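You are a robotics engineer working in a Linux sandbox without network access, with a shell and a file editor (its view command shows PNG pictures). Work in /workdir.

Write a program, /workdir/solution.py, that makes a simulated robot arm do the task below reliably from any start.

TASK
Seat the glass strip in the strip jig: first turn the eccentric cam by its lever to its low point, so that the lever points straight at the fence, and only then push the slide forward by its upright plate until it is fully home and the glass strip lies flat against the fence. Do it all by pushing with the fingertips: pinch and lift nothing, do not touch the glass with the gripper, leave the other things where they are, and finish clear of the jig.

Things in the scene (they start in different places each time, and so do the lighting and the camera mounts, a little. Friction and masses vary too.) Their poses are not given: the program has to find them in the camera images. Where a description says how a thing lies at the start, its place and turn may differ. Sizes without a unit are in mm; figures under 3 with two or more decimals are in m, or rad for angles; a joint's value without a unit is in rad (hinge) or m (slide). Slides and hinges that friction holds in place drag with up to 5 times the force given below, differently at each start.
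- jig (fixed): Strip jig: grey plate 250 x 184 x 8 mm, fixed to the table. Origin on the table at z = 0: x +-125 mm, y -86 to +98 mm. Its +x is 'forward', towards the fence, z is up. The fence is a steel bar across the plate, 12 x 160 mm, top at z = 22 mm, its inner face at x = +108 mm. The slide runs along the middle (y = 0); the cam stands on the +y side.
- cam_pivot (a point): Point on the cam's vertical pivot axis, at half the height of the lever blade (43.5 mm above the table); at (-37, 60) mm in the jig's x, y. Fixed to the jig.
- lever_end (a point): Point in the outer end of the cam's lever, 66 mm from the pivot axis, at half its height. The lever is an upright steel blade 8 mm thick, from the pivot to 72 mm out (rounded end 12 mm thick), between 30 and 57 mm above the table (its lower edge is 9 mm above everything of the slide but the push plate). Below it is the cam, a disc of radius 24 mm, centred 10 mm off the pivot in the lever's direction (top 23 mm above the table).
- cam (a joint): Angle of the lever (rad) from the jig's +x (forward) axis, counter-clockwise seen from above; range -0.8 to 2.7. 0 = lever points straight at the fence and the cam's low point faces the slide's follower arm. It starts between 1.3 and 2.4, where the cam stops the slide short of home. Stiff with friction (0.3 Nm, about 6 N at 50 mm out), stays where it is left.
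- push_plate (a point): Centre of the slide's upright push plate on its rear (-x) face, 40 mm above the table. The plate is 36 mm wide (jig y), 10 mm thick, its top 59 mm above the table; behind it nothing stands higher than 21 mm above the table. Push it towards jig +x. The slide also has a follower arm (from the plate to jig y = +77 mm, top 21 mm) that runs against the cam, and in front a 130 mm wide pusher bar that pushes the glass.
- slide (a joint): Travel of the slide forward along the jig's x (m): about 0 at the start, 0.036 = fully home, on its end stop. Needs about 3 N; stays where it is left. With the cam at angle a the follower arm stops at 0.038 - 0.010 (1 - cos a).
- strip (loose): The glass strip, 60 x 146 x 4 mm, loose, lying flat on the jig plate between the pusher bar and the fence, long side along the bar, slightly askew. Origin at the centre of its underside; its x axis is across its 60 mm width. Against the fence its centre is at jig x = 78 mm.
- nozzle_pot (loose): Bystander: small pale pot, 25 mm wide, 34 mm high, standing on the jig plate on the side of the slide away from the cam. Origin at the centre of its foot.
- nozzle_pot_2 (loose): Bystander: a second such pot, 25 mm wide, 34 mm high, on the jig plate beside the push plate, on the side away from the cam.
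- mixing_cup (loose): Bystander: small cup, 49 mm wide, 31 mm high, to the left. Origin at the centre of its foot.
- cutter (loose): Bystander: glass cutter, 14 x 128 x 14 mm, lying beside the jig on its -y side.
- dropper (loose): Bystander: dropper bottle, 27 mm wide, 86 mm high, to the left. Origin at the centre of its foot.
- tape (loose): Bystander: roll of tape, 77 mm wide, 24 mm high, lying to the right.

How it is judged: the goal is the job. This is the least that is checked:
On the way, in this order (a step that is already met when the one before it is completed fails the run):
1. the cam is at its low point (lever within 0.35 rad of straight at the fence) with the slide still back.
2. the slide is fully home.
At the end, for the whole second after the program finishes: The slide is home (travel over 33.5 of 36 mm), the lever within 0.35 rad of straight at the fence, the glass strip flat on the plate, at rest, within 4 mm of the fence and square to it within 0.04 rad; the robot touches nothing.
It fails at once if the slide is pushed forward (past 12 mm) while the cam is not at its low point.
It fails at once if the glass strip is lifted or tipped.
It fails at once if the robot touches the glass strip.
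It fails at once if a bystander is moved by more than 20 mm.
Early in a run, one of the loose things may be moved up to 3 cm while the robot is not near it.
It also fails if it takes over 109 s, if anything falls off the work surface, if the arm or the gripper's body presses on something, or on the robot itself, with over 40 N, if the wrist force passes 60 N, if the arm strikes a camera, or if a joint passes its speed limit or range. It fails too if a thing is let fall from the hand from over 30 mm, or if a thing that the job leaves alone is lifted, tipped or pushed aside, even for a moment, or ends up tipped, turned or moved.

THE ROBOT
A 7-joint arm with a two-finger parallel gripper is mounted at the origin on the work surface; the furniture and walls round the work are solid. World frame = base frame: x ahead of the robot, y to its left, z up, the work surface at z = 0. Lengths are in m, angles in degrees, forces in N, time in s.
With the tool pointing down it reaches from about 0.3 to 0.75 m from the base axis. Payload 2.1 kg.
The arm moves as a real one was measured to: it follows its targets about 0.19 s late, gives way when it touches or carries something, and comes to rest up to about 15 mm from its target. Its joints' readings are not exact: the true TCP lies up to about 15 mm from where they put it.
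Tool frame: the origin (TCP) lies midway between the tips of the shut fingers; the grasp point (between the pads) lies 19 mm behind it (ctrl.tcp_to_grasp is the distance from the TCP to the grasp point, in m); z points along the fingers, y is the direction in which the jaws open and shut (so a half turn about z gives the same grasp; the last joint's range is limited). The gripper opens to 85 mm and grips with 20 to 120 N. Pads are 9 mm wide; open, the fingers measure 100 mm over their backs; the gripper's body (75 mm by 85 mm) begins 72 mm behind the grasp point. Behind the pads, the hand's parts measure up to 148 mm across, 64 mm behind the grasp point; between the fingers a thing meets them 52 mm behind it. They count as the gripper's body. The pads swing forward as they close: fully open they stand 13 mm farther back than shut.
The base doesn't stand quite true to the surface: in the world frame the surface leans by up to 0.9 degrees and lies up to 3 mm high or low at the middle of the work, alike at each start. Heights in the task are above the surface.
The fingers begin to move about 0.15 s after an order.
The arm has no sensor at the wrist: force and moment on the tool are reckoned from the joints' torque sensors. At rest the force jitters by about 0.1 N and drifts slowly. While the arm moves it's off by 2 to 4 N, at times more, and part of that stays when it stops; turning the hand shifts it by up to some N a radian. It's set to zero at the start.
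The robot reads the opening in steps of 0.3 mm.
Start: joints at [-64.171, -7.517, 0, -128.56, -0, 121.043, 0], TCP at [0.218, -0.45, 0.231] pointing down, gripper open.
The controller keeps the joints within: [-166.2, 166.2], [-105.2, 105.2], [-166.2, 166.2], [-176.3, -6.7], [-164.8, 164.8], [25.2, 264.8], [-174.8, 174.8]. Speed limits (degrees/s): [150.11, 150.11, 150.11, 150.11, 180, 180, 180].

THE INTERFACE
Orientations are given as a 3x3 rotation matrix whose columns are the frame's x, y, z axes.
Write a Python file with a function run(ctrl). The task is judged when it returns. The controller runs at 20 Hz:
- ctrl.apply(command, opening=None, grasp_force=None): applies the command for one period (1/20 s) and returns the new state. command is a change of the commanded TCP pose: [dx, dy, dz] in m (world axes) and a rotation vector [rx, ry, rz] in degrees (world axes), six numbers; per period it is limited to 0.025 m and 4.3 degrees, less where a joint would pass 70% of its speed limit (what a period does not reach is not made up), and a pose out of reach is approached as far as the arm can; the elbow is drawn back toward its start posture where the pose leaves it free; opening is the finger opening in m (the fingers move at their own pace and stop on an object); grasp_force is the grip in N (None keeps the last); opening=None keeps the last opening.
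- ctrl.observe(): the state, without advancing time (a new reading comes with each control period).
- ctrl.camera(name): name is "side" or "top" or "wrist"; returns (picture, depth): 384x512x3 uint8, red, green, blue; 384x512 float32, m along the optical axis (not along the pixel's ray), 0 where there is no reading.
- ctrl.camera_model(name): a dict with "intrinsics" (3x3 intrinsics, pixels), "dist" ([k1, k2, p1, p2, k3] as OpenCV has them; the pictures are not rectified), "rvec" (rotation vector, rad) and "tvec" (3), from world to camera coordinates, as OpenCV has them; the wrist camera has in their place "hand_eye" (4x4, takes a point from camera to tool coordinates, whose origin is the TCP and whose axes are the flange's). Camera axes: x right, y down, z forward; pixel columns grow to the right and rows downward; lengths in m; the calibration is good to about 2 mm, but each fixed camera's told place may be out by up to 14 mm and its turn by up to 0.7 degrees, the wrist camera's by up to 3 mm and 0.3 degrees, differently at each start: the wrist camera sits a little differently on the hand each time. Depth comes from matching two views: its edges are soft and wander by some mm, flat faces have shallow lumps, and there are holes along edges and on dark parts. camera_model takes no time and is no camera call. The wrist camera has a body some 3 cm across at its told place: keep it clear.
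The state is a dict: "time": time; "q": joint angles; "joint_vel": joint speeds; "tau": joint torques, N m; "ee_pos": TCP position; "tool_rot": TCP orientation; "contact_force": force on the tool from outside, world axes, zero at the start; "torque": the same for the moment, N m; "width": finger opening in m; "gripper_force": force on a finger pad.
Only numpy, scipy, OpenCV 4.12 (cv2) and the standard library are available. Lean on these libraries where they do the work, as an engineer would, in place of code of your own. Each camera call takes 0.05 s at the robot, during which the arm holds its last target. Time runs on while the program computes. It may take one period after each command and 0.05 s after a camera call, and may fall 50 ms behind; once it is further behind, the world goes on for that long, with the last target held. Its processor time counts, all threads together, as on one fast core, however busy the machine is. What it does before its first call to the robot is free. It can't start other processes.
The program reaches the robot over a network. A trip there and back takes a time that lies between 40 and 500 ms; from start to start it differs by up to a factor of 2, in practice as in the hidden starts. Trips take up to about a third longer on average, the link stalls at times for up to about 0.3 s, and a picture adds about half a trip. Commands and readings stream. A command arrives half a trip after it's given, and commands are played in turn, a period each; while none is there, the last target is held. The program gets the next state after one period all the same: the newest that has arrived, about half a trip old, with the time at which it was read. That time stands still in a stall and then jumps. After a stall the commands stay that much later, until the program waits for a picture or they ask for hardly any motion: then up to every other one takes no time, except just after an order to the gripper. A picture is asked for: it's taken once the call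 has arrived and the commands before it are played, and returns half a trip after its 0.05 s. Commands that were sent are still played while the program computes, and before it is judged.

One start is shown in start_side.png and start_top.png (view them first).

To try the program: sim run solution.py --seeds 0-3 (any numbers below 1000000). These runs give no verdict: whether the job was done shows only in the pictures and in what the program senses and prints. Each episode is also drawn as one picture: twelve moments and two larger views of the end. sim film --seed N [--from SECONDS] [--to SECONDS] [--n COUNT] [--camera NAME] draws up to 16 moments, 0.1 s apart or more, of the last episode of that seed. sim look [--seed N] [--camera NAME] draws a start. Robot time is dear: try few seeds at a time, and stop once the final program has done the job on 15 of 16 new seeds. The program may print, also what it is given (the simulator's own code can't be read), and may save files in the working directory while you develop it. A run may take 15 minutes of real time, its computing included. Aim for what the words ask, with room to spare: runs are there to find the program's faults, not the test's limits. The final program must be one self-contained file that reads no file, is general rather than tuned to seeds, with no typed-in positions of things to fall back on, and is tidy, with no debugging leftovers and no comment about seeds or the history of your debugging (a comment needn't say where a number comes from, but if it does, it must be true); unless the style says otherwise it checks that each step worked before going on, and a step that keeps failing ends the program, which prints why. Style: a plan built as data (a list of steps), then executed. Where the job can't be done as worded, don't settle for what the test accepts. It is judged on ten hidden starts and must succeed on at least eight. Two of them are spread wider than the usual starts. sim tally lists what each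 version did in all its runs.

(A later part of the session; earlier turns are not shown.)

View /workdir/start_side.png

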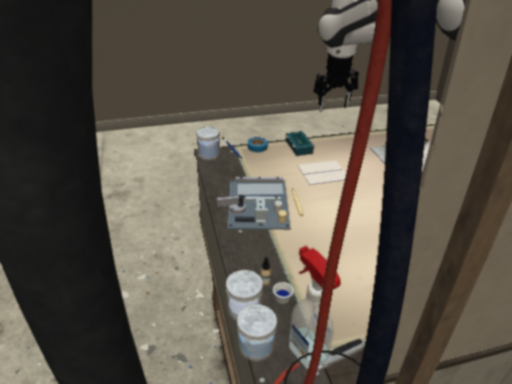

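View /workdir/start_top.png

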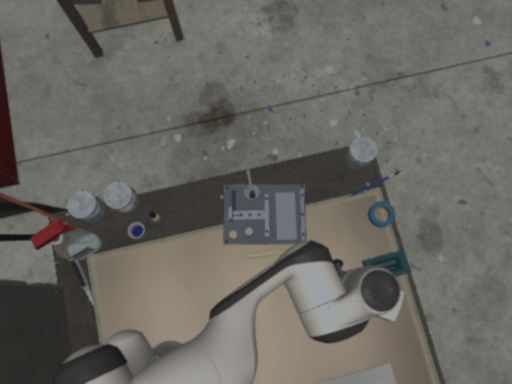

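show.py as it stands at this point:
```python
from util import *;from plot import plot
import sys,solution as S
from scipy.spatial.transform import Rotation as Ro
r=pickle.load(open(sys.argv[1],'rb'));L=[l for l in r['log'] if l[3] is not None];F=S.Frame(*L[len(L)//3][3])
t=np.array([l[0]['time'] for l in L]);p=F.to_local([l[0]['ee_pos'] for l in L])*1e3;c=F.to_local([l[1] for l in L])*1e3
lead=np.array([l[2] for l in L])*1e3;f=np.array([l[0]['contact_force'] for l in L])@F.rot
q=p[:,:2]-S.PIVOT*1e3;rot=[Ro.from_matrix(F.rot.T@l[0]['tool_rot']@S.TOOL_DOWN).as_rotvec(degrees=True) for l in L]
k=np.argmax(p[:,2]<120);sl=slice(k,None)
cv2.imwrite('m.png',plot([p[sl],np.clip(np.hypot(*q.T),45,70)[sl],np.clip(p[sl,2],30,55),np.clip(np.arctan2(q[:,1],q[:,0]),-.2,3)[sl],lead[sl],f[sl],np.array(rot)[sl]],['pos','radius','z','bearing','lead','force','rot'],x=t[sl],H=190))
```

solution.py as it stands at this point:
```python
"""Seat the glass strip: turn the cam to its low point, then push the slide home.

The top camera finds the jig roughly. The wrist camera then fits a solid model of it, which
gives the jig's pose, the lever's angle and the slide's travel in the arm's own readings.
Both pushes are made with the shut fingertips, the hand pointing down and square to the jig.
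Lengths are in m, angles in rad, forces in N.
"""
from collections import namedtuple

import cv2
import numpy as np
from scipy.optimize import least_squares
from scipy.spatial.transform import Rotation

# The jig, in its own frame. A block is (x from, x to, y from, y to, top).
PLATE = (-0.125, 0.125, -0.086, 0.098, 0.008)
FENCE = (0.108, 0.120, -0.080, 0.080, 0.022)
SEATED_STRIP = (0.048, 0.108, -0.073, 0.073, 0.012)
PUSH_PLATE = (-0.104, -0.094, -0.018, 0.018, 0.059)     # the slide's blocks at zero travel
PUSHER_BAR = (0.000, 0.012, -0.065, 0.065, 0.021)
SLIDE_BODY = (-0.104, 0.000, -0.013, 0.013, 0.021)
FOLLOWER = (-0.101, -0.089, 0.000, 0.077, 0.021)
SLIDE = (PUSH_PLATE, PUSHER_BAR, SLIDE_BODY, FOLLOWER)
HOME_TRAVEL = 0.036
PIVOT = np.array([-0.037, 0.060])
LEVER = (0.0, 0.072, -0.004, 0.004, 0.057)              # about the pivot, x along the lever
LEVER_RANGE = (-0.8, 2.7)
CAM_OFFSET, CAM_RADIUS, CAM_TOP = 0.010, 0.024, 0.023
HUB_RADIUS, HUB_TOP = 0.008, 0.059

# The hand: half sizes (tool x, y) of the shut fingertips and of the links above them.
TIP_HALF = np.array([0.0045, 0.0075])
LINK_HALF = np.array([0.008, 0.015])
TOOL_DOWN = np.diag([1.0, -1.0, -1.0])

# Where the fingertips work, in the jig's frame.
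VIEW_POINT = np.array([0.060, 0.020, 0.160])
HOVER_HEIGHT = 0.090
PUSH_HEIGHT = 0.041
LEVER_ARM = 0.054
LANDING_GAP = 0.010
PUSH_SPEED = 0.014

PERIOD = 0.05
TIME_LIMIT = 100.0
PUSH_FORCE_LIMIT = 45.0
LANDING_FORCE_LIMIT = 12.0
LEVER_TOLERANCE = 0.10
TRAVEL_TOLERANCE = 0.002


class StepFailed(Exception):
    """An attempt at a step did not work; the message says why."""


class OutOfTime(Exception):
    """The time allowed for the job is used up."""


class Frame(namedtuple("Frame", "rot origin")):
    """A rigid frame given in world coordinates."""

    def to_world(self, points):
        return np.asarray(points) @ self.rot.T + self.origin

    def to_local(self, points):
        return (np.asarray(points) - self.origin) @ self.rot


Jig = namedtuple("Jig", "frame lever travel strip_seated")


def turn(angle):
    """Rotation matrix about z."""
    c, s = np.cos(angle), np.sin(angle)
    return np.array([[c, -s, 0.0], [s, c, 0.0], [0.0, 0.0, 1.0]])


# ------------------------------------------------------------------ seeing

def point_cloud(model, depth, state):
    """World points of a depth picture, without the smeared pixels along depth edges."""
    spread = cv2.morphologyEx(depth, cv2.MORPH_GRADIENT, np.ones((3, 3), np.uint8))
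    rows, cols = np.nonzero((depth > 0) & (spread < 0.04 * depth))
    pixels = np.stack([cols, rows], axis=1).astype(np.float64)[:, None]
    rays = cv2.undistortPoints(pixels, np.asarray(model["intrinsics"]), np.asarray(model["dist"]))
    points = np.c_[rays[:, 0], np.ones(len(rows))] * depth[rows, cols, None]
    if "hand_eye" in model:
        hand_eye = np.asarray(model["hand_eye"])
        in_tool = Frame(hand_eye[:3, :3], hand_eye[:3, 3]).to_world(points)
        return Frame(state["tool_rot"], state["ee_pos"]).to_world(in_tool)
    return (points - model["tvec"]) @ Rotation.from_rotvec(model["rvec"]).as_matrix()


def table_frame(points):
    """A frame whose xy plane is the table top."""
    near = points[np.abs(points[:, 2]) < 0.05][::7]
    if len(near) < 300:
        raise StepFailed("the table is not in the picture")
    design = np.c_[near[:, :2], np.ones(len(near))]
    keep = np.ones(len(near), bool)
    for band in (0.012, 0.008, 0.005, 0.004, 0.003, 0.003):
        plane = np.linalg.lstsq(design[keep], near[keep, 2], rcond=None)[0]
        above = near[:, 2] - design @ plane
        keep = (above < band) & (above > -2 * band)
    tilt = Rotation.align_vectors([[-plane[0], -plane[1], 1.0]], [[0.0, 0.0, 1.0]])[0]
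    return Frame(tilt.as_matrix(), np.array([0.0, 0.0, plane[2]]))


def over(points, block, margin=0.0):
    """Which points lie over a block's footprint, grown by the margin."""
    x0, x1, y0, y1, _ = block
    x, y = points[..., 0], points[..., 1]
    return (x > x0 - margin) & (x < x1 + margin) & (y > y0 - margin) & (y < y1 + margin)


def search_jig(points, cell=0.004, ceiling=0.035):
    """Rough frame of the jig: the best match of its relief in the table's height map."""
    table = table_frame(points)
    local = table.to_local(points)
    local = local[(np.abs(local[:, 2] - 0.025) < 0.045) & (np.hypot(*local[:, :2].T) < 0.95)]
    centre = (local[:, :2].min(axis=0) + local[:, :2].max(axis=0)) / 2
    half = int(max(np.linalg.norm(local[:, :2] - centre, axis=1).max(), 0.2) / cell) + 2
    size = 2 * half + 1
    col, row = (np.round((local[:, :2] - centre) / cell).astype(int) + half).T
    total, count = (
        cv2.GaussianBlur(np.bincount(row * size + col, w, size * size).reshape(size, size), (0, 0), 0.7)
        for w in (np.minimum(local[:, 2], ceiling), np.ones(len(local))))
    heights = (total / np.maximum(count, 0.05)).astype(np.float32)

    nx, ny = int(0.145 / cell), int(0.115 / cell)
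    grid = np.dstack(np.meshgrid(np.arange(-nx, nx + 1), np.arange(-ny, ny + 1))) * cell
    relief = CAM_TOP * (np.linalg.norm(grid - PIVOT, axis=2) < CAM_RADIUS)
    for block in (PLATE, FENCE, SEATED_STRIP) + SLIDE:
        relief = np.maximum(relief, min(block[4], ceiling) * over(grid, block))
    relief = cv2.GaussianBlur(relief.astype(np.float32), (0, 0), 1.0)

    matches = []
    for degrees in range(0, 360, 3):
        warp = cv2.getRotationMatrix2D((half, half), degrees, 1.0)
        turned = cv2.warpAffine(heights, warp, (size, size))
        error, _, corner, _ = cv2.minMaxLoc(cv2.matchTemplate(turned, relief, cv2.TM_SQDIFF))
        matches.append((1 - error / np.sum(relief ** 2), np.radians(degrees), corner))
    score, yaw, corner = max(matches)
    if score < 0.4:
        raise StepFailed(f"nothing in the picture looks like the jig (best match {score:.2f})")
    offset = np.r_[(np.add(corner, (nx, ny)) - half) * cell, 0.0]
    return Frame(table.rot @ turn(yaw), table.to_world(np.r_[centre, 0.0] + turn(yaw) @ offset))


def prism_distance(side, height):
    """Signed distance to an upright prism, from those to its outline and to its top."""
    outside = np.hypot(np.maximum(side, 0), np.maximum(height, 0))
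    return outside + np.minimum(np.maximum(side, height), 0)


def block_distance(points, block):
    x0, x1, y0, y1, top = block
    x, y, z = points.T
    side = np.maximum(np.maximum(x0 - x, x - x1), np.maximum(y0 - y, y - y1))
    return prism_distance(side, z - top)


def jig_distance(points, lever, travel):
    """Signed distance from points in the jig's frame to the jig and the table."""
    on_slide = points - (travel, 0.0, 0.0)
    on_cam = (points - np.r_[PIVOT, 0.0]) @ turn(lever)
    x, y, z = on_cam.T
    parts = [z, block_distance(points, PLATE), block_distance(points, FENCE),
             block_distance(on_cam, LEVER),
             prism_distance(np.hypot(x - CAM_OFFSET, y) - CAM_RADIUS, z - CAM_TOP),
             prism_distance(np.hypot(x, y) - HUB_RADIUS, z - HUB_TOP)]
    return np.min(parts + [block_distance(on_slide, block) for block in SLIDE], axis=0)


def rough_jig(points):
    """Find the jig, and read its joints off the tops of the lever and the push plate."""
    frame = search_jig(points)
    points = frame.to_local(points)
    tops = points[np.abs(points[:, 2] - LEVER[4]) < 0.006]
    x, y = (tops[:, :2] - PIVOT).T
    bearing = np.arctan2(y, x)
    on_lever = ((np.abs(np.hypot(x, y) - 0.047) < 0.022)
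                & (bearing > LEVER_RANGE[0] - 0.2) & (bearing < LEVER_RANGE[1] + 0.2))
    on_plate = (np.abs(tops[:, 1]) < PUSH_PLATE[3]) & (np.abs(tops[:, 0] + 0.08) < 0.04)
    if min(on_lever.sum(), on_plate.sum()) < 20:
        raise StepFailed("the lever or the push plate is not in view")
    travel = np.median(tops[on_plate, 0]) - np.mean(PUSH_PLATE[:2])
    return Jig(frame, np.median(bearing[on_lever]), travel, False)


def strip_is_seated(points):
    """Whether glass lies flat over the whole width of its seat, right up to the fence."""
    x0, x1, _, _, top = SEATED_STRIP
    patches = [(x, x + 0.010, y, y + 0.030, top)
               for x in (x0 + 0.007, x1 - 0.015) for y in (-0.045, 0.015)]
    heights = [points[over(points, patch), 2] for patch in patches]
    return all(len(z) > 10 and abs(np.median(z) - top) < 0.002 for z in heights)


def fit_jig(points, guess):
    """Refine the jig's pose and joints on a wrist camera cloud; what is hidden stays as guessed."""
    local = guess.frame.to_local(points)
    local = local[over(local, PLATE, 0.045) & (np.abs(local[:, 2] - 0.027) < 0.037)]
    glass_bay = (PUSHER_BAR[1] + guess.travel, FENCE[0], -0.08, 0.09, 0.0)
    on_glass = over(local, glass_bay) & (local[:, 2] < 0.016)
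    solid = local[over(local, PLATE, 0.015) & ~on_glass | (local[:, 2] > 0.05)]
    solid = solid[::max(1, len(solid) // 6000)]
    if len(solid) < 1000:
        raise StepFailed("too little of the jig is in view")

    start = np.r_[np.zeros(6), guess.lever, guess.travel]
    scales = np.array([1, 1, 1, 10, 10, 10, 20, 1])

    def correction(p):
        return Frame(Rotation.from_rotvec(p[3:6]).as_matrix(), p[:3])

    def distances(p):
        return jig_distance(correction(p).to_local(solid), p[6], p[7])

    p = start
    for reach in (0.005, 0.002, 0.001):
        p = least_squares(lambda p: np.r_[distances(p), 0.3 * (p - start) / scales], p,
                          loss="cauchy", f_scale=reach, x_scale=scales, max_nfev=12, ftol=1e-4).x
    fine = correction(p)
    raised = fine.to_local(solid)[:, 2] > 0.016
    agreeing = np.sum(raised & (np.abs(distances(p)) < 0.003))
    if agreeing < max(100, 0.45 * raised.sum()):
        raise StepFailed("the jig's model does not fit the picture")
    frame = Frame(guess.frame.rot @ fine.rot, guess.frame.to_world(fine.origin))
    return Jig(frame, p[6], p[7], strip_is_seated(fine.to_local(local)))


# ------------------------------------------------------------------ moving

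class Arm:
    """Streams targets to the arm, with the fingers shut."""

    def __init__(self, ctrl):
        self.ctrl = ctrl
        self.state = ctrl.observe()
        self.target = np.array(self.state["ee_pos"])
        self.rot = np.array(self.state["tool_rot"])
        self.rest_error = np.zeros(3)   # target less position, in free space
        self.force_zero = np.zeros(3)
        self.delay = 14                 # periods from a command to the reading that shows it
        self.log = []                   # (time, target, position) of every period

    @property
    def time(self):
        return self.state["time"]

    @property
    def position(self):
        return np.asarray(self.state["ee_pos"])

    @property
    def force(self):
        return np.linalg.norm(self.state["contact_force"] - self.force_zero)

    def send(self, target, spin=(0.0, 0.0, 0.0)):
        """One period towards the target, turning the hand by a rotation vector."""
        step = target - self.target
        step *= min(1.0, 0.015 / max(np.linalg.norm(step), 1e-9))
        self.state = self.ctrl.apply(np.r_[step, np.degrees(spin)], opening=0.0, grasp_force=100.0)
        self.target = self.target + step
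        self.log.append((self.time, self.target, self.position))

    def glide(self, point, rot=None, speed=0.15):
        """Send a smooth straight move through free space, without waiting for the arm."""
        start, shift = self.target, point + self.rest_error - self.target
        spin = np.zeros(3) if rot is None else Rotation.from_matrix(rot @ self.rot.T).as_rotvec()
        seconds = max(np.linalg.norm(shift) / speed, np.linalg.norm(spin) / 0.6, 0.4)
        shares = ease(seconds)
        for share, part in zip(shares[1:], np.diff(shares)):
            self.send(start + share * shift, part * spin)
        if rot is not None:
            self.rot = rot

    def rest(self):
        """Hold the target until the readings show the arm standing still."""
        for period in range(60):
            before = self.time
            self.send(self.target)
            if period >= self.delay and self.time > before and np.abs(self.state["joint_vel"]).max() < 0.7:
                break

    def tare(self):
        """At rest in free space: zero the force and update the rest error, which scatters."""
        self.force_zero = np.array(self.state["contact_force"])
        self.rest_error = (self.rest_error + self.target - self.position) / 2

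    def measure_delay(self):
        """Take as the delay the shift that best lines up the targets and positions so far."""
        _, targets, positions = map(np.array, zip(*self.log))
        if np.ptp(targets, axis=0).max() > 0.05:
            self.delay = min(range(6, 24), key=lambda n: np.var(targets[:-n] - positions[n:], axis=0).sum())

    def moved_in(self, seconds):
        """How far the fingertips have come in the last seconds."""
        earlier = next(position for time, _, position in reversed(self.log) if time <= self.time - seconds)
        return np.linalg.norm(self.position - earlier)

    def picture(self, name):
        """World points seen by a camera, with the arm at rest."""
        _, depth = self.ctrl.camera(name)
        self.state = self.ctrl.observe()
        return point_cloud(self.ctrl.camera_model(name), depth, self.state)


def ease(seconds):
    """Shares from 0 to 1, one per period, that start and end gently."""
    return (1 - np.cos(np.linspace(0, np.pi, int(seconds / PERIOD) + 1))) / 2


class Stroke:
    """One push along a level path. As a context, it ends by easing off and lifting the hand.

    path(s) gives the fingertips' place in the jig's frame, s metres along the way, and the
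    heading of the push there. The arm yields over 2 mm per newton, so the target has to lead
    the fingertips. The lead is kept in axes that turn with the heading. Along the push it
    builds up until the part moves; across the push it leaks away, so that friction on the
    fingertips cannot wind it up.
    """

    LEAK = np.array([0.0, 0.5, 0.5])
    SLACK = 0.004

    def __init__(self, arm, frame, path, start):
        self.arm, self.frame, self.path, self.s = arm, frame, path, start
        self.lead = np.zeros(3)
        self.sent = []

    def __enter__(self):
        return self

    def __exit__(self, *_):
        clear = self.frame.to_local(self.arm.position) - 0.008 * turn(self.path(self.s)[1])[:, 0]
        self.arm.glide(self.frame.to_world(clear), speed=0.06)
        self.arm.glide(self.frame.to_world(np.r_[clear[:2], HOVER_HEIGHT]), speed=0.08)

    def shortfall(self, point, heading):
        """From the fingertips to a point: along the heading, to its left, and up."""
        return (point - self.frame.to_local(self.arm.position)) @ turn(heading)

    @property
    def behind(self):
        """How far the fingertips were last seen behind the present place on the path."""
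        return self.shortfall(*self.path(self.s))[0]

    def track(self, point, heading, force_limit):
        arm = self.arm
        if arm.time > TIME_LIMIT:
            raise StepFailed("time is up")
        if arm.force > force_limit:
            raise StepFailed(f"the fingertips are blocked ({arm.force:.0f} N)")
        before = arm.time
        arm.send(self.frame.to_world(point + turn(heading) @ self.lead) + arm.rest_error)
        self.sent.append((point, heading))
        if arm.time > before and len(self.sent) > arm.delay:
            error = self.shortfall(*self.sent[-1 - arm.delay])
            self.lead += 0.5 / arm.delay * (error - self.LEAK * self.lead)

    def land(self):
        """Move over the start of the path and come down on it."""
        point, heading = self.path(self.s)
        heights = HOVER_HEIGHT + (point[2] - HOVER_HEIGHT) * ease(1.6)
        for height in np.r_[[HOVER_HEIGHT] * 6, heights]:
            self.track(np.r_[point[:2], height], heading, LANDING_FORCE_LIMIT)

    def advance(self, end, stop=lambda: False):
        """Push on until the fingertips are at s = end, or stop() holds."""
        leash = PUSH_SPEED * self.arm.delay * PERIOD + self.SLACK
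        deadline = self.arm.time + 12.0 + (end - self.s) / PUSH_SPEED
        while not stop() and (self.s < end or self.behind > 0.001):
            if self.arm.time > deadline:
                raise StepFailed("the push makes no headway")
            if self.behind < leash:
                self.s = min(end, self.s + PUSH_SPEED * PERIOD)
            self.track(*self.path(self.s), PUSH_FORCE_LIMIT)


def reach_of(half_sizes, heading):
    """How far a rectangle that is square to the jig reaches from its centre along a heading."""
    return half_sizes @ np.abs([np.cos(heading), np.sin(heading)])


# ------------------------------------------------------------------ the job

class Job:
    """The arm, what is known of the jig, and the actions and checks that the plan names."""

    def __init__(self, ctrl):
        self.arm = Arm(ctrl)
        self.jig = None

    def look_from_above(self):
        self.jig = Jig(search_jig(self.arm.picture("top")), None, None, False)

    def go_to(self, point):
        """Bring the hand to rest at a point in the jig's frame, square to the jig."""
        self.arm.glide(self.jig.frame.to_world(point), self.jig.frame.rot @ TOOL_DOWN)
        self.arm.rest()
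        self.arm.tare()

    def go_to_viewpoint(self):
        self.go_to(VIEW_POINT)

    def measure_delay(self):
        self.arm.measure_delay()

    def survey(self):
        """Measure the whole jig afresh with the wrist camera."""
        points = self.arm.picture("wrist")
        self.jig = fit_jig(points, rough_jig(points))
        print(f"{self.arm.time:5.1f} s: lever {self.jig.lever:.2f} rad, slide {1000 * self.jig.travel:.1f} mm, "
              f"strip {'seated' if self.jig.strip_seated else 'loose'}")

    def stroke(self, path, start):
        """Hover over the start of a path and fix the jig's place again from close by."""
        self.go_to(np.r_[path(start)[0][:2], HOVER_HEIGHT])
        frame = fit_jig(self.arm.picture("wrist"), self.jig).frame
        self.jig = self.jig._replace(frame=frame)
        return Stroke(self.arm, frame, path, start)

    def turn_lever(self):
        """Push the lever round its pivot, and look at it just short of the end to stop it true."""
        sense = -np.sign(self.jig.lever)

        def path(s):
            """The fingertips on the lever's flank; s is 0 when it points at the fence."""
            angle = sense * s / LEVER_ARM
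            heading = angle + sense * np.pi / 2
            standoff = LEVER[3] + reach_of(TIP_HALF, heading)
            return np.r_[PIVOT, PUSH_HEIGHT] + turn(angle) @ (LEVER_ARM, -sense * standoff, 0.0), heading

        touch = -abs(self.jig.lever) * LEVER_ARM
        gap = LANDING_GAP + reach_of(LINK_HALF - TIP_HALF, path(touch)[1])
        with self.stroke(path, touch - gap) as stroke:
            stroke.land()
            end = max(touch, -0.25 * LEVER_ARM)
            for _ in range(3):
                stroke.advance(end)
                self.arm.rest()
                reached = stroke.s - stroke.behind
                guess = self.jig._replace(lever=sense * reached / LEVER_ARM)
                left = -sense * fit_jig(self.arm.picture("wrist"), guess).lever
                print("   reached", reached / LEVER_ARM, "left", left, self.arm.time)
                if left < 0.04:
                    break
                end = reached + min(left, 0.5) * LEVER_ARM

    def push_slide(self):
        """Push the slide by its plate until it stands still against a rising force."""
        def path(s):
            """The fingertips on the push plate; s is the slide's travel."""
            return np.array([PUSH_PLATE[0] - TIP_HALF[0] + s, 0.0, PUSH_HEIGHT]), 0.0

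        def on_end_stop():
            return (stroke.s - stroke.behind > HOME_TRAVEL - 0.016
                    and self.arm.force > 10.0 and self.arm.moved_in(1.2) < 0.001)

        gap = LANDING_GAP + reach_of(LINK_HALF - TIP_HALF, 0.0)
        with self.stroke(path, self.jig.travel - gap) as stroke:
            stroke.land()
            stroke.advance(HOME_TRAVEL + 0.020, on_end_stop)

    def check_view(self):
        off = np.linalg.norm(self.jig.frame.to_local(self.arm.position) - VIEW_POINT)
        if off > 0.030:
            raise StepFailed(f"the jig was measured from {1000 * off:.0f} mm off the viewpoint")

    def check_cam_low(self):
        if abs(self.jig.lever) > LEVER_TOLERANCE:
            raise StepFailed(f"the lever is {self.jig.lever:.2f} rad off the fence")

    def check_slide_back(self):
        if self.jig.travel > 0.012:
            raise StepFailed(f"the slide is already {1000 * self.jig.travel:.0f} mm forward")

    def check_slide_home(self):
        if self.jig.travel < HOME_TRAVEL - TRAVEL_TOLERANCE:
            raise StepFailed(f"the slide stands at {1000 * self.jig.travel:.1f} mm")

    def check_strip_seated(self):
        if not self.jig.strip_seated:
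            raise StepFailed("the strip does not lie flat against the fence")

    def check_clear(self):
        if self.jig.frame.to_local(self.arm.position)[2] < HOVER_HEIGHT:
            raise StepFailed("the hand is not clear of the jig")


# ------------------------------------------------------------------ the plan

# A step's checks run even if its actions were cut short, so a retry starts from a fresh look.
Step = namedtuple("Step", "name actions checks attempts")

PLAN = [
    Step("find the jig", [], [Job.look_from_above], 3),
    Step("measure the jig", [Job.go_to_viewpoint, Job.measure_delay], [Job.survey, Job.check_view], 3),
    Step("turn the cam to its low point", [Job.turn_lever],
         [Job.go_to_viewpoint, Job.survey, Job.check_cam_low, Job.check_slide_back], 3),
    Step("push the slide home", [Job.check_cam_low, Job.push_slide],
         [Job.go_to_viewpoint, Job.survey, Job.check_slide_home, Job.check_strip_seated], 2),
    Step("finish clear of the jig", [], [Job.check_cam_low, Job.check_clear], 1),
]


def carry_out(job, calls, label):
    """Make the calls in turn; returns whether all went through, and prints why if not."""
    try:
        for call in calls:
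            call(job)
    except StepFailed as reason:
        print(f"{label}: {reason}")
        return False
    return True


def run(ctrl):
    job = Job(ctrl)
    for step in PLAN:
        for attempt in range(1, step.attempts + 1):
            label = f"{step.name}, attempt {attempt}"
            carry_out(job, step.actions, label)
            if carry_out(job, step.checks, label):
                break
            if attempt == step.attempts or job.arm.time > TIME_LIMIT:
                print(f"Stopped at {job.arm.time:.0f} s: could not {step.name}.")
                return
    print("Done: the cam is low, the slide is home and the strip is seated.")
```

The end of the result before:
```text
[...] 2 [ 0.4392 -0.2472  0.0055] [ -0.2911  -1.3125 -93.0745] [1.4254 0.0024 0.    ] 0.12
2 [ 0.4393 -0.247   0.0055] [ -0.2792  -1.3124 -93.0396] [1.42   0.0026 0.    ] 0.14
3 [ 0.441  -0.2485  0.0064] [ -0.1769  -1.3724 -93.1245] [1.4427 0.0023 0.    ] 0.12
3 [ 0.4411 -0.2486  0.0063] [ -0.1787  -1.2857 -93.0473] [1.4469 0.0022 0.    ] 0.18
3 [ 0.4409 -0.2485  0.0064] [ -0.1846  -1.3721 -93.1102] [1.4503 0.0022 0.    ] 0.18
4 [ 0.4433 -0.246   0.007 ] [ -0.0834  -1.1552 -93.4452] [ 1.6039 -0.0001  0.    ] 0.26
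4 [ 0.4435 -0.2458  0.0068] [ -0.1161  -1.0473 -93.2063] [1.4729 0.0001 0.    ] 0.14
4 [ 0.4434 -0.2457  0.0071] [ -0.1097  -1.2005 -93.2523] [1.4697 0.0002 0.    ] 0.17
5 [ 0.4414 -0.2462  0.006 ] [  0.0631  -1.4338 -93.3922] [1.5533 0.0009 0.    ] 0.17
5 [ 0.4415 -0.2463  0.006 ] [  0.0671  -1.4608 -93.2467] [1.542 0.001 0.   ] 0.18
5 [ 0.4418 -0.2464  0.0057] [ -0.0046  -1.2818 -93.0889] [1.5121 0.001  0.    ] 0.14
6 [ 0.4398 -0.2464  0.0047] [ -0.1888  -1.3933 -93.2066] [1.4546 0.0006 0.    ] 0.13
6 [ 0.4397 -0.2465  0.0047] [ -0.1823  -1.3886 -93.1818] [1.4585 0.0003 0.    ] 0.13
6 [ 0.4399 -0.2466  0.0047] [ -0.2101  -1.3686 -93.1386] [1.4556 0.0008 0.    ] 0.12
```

```bash
cd /workdir; cat solution.py rec_tail.py > dev.py; sim run dev.py --seeds 0 | tee out.txt; python3 show.py $(grep -o 'data/r_.*pkl' out.txt | tail -1)
```

View /workdir/m.png

```text
seed 0: ran (56.98 s, 2.02 s of it while the program computed)
  peaks (forces smoothed over 0.04 s; joint_speed as a share of its limit): {'wrist_N': 30.95, 'joint_speed': 0.29}
  printed:
          fit shift mm [ 1.2 -1.9  0.3] rot [-0.  -0.  -0.2] lever 1.486 travel 1.6
      6.7 s: lever 1.49 rad, slide 1.6 mm, strip loose
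          fit shift mm [-0.5  4.   1.9] rot [0.4 0.1 0.1] lever 1.473 travel 1.4
          fit shift mm [-1.4 -2.2 -0.9] rot [-0.2  0.   0.2] lever 0.261 travel 2.6
       reached -0.24155673363881525 left 0.2614112507831821 26.5917
          fit shift mm [-2.1 -2.6 -0.9] rot [-0.2  0.   0.1] lever 0.098 travel 2.6
       reached 0.023170808046544495 left 0.09763392511505684 30.1167
          fit shift mm [-2.3 -2.7 -0.9] rot [-0.2  0.1  0.1] lever 0.099 travel 2.5
       reached 0.10500068686591056 left 0.09888735221410179 35.525
          fit shift mm [ 0.3 -1.4  0.3] rot [-0.   0.  -0.1] lever -0.049 travel 1.4
     40.2 s: lever -0.05 rad, slide 1.4 mm, strip loose
          fit shift mm [-3.9  5.3  2.6] rot [ 0.4  0.1 -0.5] lever -0.049 travel -0.3
          fit shift mm [-1.7  0.2  0.3] rot [-0.  0.  0.] lever 0.005 travel 35.6
     55.1 s: lever 0.01 rad, slide 35.6 mm, strip seated
    Done: the cam is low, the slide is home and the strip is seated.
    delay 13 jig [ 0.438 -0.248  0.005] -93.0
    data/r_224729729423.pkl
seed 0 drawn, picture: /workdir/pics/film_4_0.png
1 run
```

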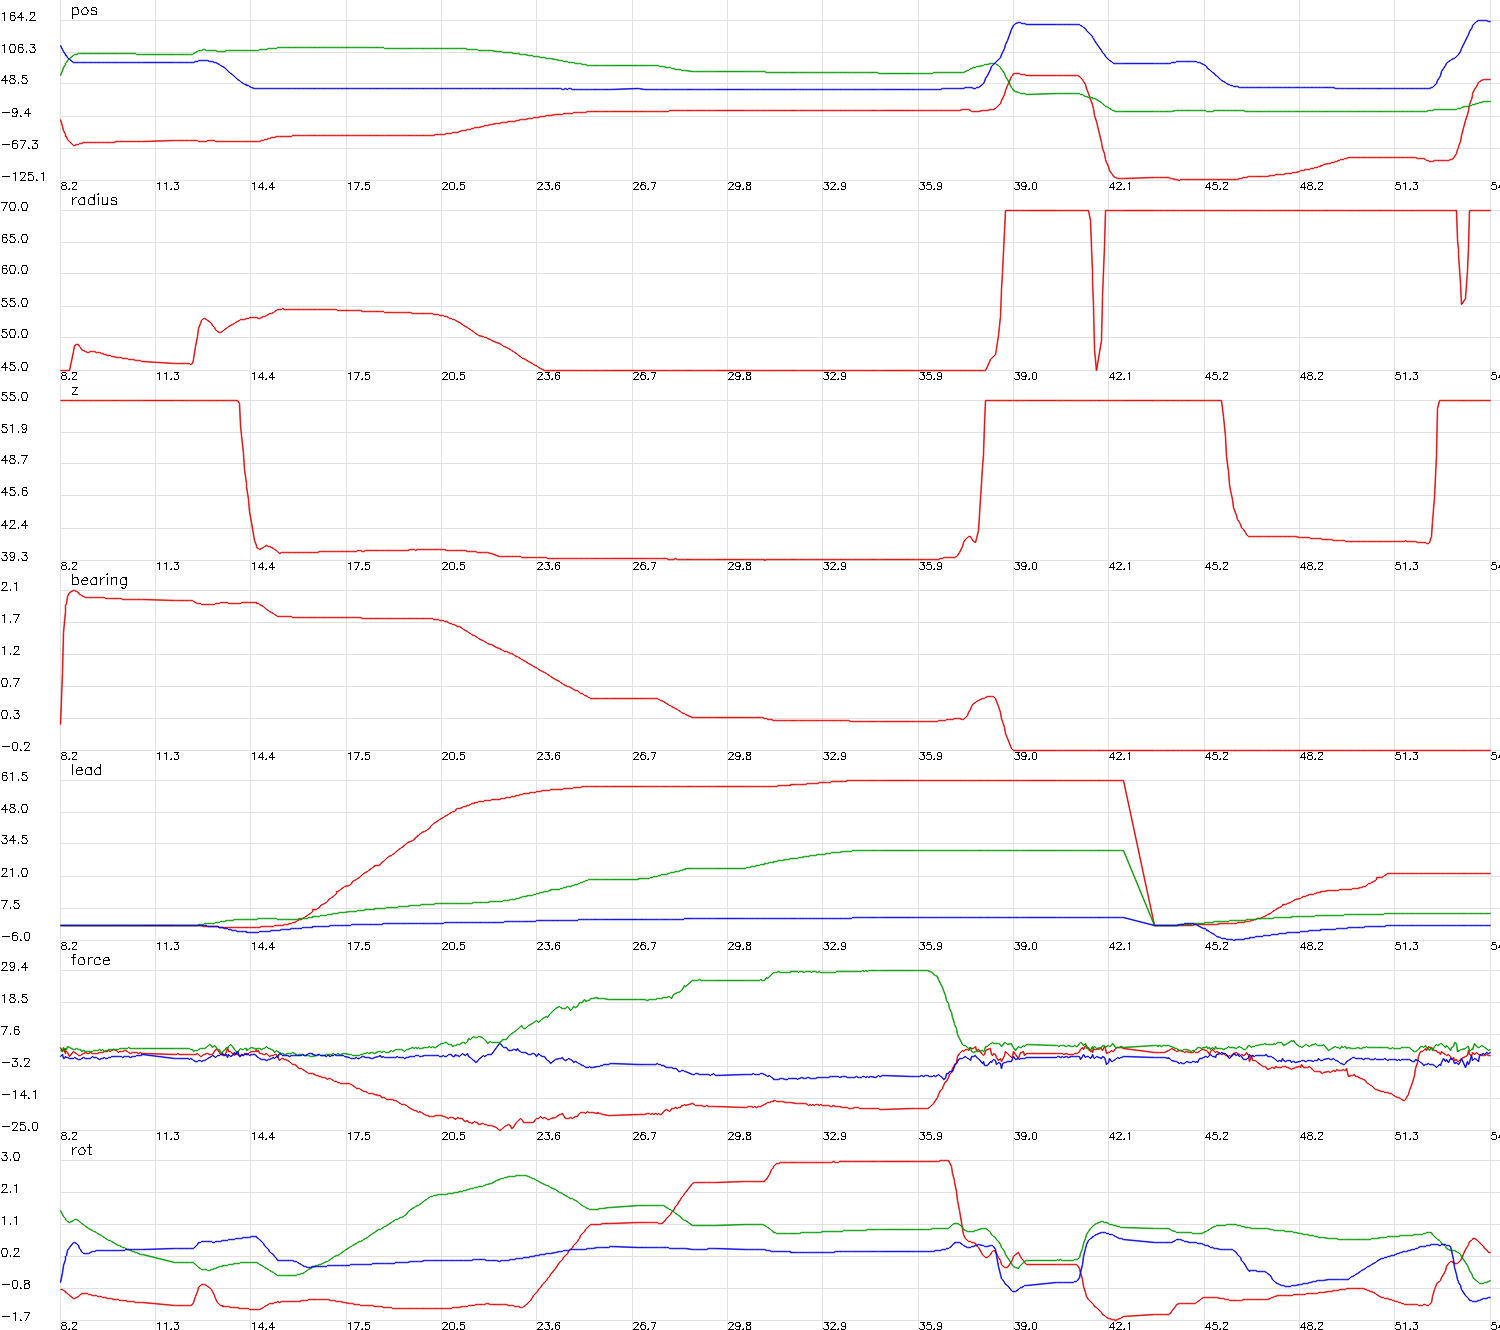

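```bash
cd /workdir; python3 - <<'E'
s=open('solution.py').read()
def rep(a,b):
    global s
    assert s.count(a)==1,a
    s=s.replace(a,b)
rep('''        return Frame(state["tool_rot"], state["ee_pos"]).to_world(in_tool)
''','''        on_fingers = (in_tool[:, 2] < 0.008) & np.all(np.abs(in_tool[:, :2]) < LINK_HALF + 0.007, axis=1)
        return Frame(state["tool_rot"], state["ee_pos"]).to_world(in_tool[~on_fingers])
''')
rep('without the smeared pixels along depth edges','without the fingers and the smear along depth edges')
rep('''    def send(self, target, spin=(0.0, 0.0, 0.0)):
        """One period towards the target, turning the hand by a rotation vector."""
        step = target - self.target
        step *= min(1.0, 0.015 / max(np.linalg.norm(step), 1e-9))
        self.state = self.ctrl.apply(np.r_[step, np.degrees(spin)], opening=0.0, grasp_force=100.0)
        self.target = self.target + step
''','''    def spin_to(self, rot):
        return Rotation.from_matrix(rot @ self.rot.T).as_rotvec()

    def send(self, target, rot):
        """One period towards a pose, within what the controller takes in one period."""
        step, spin = capped(target - self.target, 0.015), capped(self.spin_to(rot), np.radians(4.0))
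        self.state = self.ctrl.apply(np.r_[step, np.degrees(spin)], opening=0.0, grasp_force=100.0)
        self.target = self.target + step
        self.rot = Rotation.from_rotvec(spin).as_matrix() @ self.rot
''')
a=s.index('    def glide(');b=s.index('    def tare(')
s=s[:a]+'''    def glide(self, point, rot, speed=0.15):
        """Send a smooth straight move through free space, without waiting for the arm."""
        start, start_rot = self.target, self.rot
        shift, spin = point + self.rest_error - start, self.spin_to(rot)
        for share in ease(max(np.linalg.norm(shift) / speed, np.linalg.norm(spin) / 0.8, 0.4)):
            self.send(start + share * shift, Rotation.from_rotvec(share * spin).as_matrix() @ start_rot)

    def rest(self):
        """Hold the target until the readings show the arm standing still."""
        for period in range(60):
            self.send(self.target, self.rot)
            if period > self.delay + 3 and self.moved_in(0.25) < 0.0006:
                break

'''+s[b:]
rep('''def ease(seconds):
    """Shares from 0 to 1, one per period, that start and end gently."""
    return (1 - np.cos(np.linspace(0, np.pi, int(seconds / PERIOD) + 1))) / 2


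''','')
rep('''class Arm:
''','''def ease(seconds):
    """Shares from 0 to 1, one per period, that start and end gently."""
    return (1 - np.cos(np.linspace(0, np.pi, int(seconds / PERIOD) + 1))) / 2


def capped(vector, length):
    return vector * min(1.0, length / max(np.linalg.norm(vector), 1e-9))


def hand_down(frame, yaw):
    """The tool's orientation when it points down in a frame, its x axis at the given yaw."""
    return frame.rot @ turn(yaw) @ TOOL_DOWN


class Arm:
''')
a=s.index('class Stroke:');b=s.index('# ------------------------------------------------------------------ the job')
s=s[:a]+'''# A place on a push, in the jig's frame: fingertips, direction of the push, yaw of the hand.
Station = namedtuple("Station", "point heading yaw")


class Stroke:
    """One push along a level path. As a context, it ends by easing off and lifting the hand.

    path(s) gives the Station s metres along the way. The arm yields some 2 mm per newton, so
    the target has to lead the fingertips. The lead is kept in axes that turn with the heading.
    Along the push it builds up until the part moves; across the push it leaks away, so that
    friction on the fingertips cannot wind it up.
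    """

    LEAK = np.array([0.0, 0.5, 0.5])
    SLACK = 0.004
    MAX_LEAD = 0.085

    def __init__(self, arm, frame, path, start):
        self.arm, self.frame, self.path, self.s = arm, frame, path, start
        self.lead = np.zeros(3)
        self.sent = []

    def __enter__(self):
        return self

    def __exit__(self, *_):
        arm, frame = self.arm, self.frame
        clear = frame.to_local(arm.position) - 0.008 * turn(self.path(self.s).heading)[:, 0]
        arm.glide(frame.to_world(clear), arm.rot, speed=0.06)
        arm.glide(frame.to_world(np.r_[clear[:2], HOVER_HEIGHT]), arm.rot, speed=0.06)

    def shortfall(self, station):
        """From the fingertips to a station: along its heading, to the left, and up."""
        return (station.point - self.frame.to_local(self.arm.position)) @ turn(station.heading)

    @property
    def reached(self):
        """How far along the path the fingertips were last seen."""
        return self.s - self.shortfall(self.path(self.s))[0]

    def track(self, station, force_limit):
        """One period of holding the fingertips on a station."""
        arm = self.arm
        if arm.time > TIME_LIMIT:
            raise StepFailed("time is up")
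        if arm.force > force_limit or self.lead[0] > self.MAX_LEAD:
            raise StepFailed(f"the fingertips are blocked ({arm.force:.0f} N)")
        before = arm.time
        target = self.frame.to_world(station.point + turn(station.heading) @ self.lead)
        arm.send(target + arm.rest_error, hand_down(self.frame, station.yaw))
        self.sent.append(station)
        if arm.time > before and len(self.sent) > arm.delay:
            error = self.shortfall(self.sent[-1 - arm.delay])
            self.lead += 0.5 / arm.delay * (error - self.LEAK * self.lead)

    def land(self):
        """Come down on the start of the path."""
        station = self.path(self.s)
        for share in np.r_[np.zeros(6), ease(1.6)]:
            above = (0.0, 0.0, (1 - share) * (HOVER_HEIGHT - station.point[2]))
            self.track(station._replace(point=station.point + above), LANDING_FORCE_LIMIT)

    def advance(self, end, stop=lambda: False):
        """Push on until the fingertips are at s = end, or stop() holds."""
        leash = PUSH_SPEED * self.arm.delay * PERIOD + self.SLACK
        deadline = self.arm.time + 14.0 + (end - self.s) / PUSH_SPEED
        while self.reached < end - 0.0015 and not stop():
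            if self.arm.time > deadline:
                raise StepFailed("the push makes no headway")
            if self.s < self.reached + leash:
                self.s = min(end, self.s + PUSH_SPEED * PERIOD)
            self.track(self.path(self.s), PUSH_FORCE_LIMIT)


'''+s[b:]
rep('''    def go_to(self, point):
        """Bring the hand to rest at a point in the jig's frame, square to the jig."""
        self.arm.glide(self.jig.frame.to_world(point), self.jig.frame.rot @ TOOL_DOWN)
''','''    def go_to(self, point, yaw=0.0):
        """Bring the hand to rest at a point and yaw in the jig's frame."""
        self.arm.glide(self.jig.frame.to_world(point), hand_down(self.jig.frame, yaw))
''')
rep("self.go_to(np.r_[path(start)[0][:2], HOVER_HEIGHT])","self.go_to(np.r_[path(start).point[:2], HOVER_HEIGHT], path(start).yaw)")
a=s.index('            """The fingertips on the lever');b=s.index('    def check_view')
s=s[:a]+'''            """The back of a finger on the lever's flank; s is 0 when it points at the fence."""
            angle = sense * s / LEVER_ARM
            beside = (LEVER_ARM, -sense * (LEVER[3] + TIP_HALF[1]), 0.0)
            return Station(np.r_[PIVOT, PUSH_HEIGHT] + turn(angle) @ beside, angle + sense * np.pi / 2, angle)

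        touch = -abs(self.jig.lever) * LEVER_ARM
        with self.stroke(path, touch - LANDING_GAP - (LINK_HALF - TIP_HALF)[1]) as stroke:
            stroke.land()
            end = max(touch, -0.25 * LEVER_ARM)
            for _ in range(3):
                stroke.advance(end)
                self.arm.rest()
                guess = self.jig._replace(lever=sense * stroke.reached / LEVER_ARM)
                left = -sense * fit_jig(self.arm.picture("wrist"), guess).lever
                print("   reached", stroke.reached / LEVER_ARM, "left", left, self.arm.time, self.arm.state["width"])
                if left < 0.05:
                    break
                end = stroke.reached + min(left, 0.5) * LEVER_ARM

    def push_slide(self):
        """Push the slide by its plate until it stands still against a rising force."""
        def path(s):
            """The fingertips on the push plate; s is the slide's travel."""
            return Station(np.array([PUSH_PLATE[0] - TIP_HALF[0] + s, 0.0, PUSH_HEIGHT]), 0.0, 0.0)

        def on_end_stop():
            return (stroke.reached > HOME_TRAVEL - 0.016
                    and self.arm.force > 10.0 and self.arm.moved_in(1.2) < 0.001)

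        with self.stroke(path, self.jig.travel - LANDING_GAP - (LINK_HALF - TIP_HALF)[0]) as stroke:
            stroke.land()
            stroke.advance(HOME_TRAVEL + 0.020, on_end_stop)

'''+s[b:]
rep("LEVER_ARM = 0.054","LEVER_ARM = 0.055")
rep("PUSH_FORCE_LIMIT = 45.0","PUSH_FORCE_LIMIT = 50.0")
open('solution.py','w').write(s)
E
sed -i "s/np.array(rot)\[sl\]/np.array(rot)[sl,:2]/" show.py
cat solution.py rec_tail.py > dev.py; sim run dev.py --seeds 0,1 | tee out.txt; python3 show.py $(grep -o 'data/r_.*pkl' out.txt | head -1); cp m.png m2.png;  python3 show.py $(grep -o 'data/r_.*pkl' out.txt | tail -1)
```

View /workdir/m2.png

View /workdir/m.png

```text
seed 0: ran (52.85 s, 1.92 s of it while the program computed)
  peaks (forces smoothed over 0.04 s; joint_speed as a share of its limit): {'wrist_N': 17.14, 'joint_speed': 0.32}
  printed:
          fit shift mm [1.4 0.4 0.3] rot [-0.  -0.  -0.2] lever 1.474 travel 1.7
      4.8 s: lever 1.47 rad, slide 1.7 mm, strip loose
          fit shift mm [-3.6  5.6  1.6] rot [0.6 0.1 0.2] lever 1.474 travel 2.0
          fit shift mm [ 0.7 -3.5 -0.5] rot [-0.4  0.1  0. ] lever 0.335 travel 1.7
       reached -0.20546157113824134 left 0.334806494576864 25.3667 -0.0
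          fit shift mm [-1.2 -4.4 -0.6] rot [-0.5  0.2  0.2] lever -0.049 travel 2.7
       reached 0.15532631277939724 left -0.04899935092874641 29.8667 -0.0
          fit shift mm [-1.2 -1.6  0.3] rot [-0.   0.  -0.1] lever -0.060 travel 1.9
     34.7 s: lever -0.06 rad, slide 1.9 mm, strip loose
          fit shift mm [-3.2  5.5  2.6] rot [ 0.4  0.1 -0.4] lever -0.060 travel 0.0
          fit shift mm [-3.9 -1.3  0.3] rot [-0.   0.   0.2] lever -0.082 travel 35.7
     51.1 s: lever -0.08 rad, slide 35.7 mm, strip seated
    Done: the cam is low, the slide is home and the strip is seated.
    delay 13 jig [ 0.438 -0.248  0.005] -92.8
    data/r_224849506860.pkl
seed 1: ran (59.02 s, 2.12 s of it while the program computed)
  peaks (forces smoothed over 0.04 s; joint_speed as a share of its limit): {'wrist_N': 24.62, 'joint_speed': 0.35}
  printed:
          fit shift mm [ 1.1 -2.3  0.2] rot [0.1 0.1 0.5] lever 2.033 travel 2.3
      5.1 s: lever 2.03 rad, slide 2.3 mm, strip loose
    measure the jig, attempt 1: the jig was measured from 39 mm off the viewpoint
          fit shift mm [-1.7  0.8  0.2] rot [0.1 0.1 0.6] lever 1.999 travel 2.0
      7.8 s: lever 2.00 rad, slide 2.0 mm, strip loose
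          fit shift mm [ 0.3 10.4  2.2] rot [0.5 0.1 0.2] lever 2.014 travel 1.3
          fit shift mm [ 0.3 -7.  -1.2] rot [-0.1 -0.1  0.1] lever 0.327 travel 2.0
       reached -0.2034383136236569 left 0.3273130890052136 28.8083 -0.0
          fit shift mm [-2.1 -7.9 -1.2] rot [-0.3 -0.1 -0.1] lever -0.001 travel 2.7
       reached 0.14360636760714526 left -0.0007814023998029846 33.1 -0.0
          fit shift mm [-2.7  0.9  0.2] rot [0.1 0.  0.5] lever -0.019 travel 2.1
     37.8 s: lever -0.02 rad, slide 2.1 mm, strip loose
          fit shift mm [-1.9  6.3  2.1] rot [ 0.4  0.1 -0.3] lever 0.238 travel -0.6
          fit shift mm [-2.9 -1.1  0.2] rot [0.  0.1 0.6] lever -0.035 travel 35.9
     57.1 s: lever -0.04 rad, slide 35.9 mm, strip seated
    Done: the cam is low, the slide is home and the strip is seated.
    delay 15 jig [ 0.448 -0.326  0.005] -65.4
    data/r_224852201285.pkl
seed 0 drawn, picture: /workdir/pics/film_6_0.png
seed 1 drawn, picture: /workdir/pics/film_6_1.png
2 run
```

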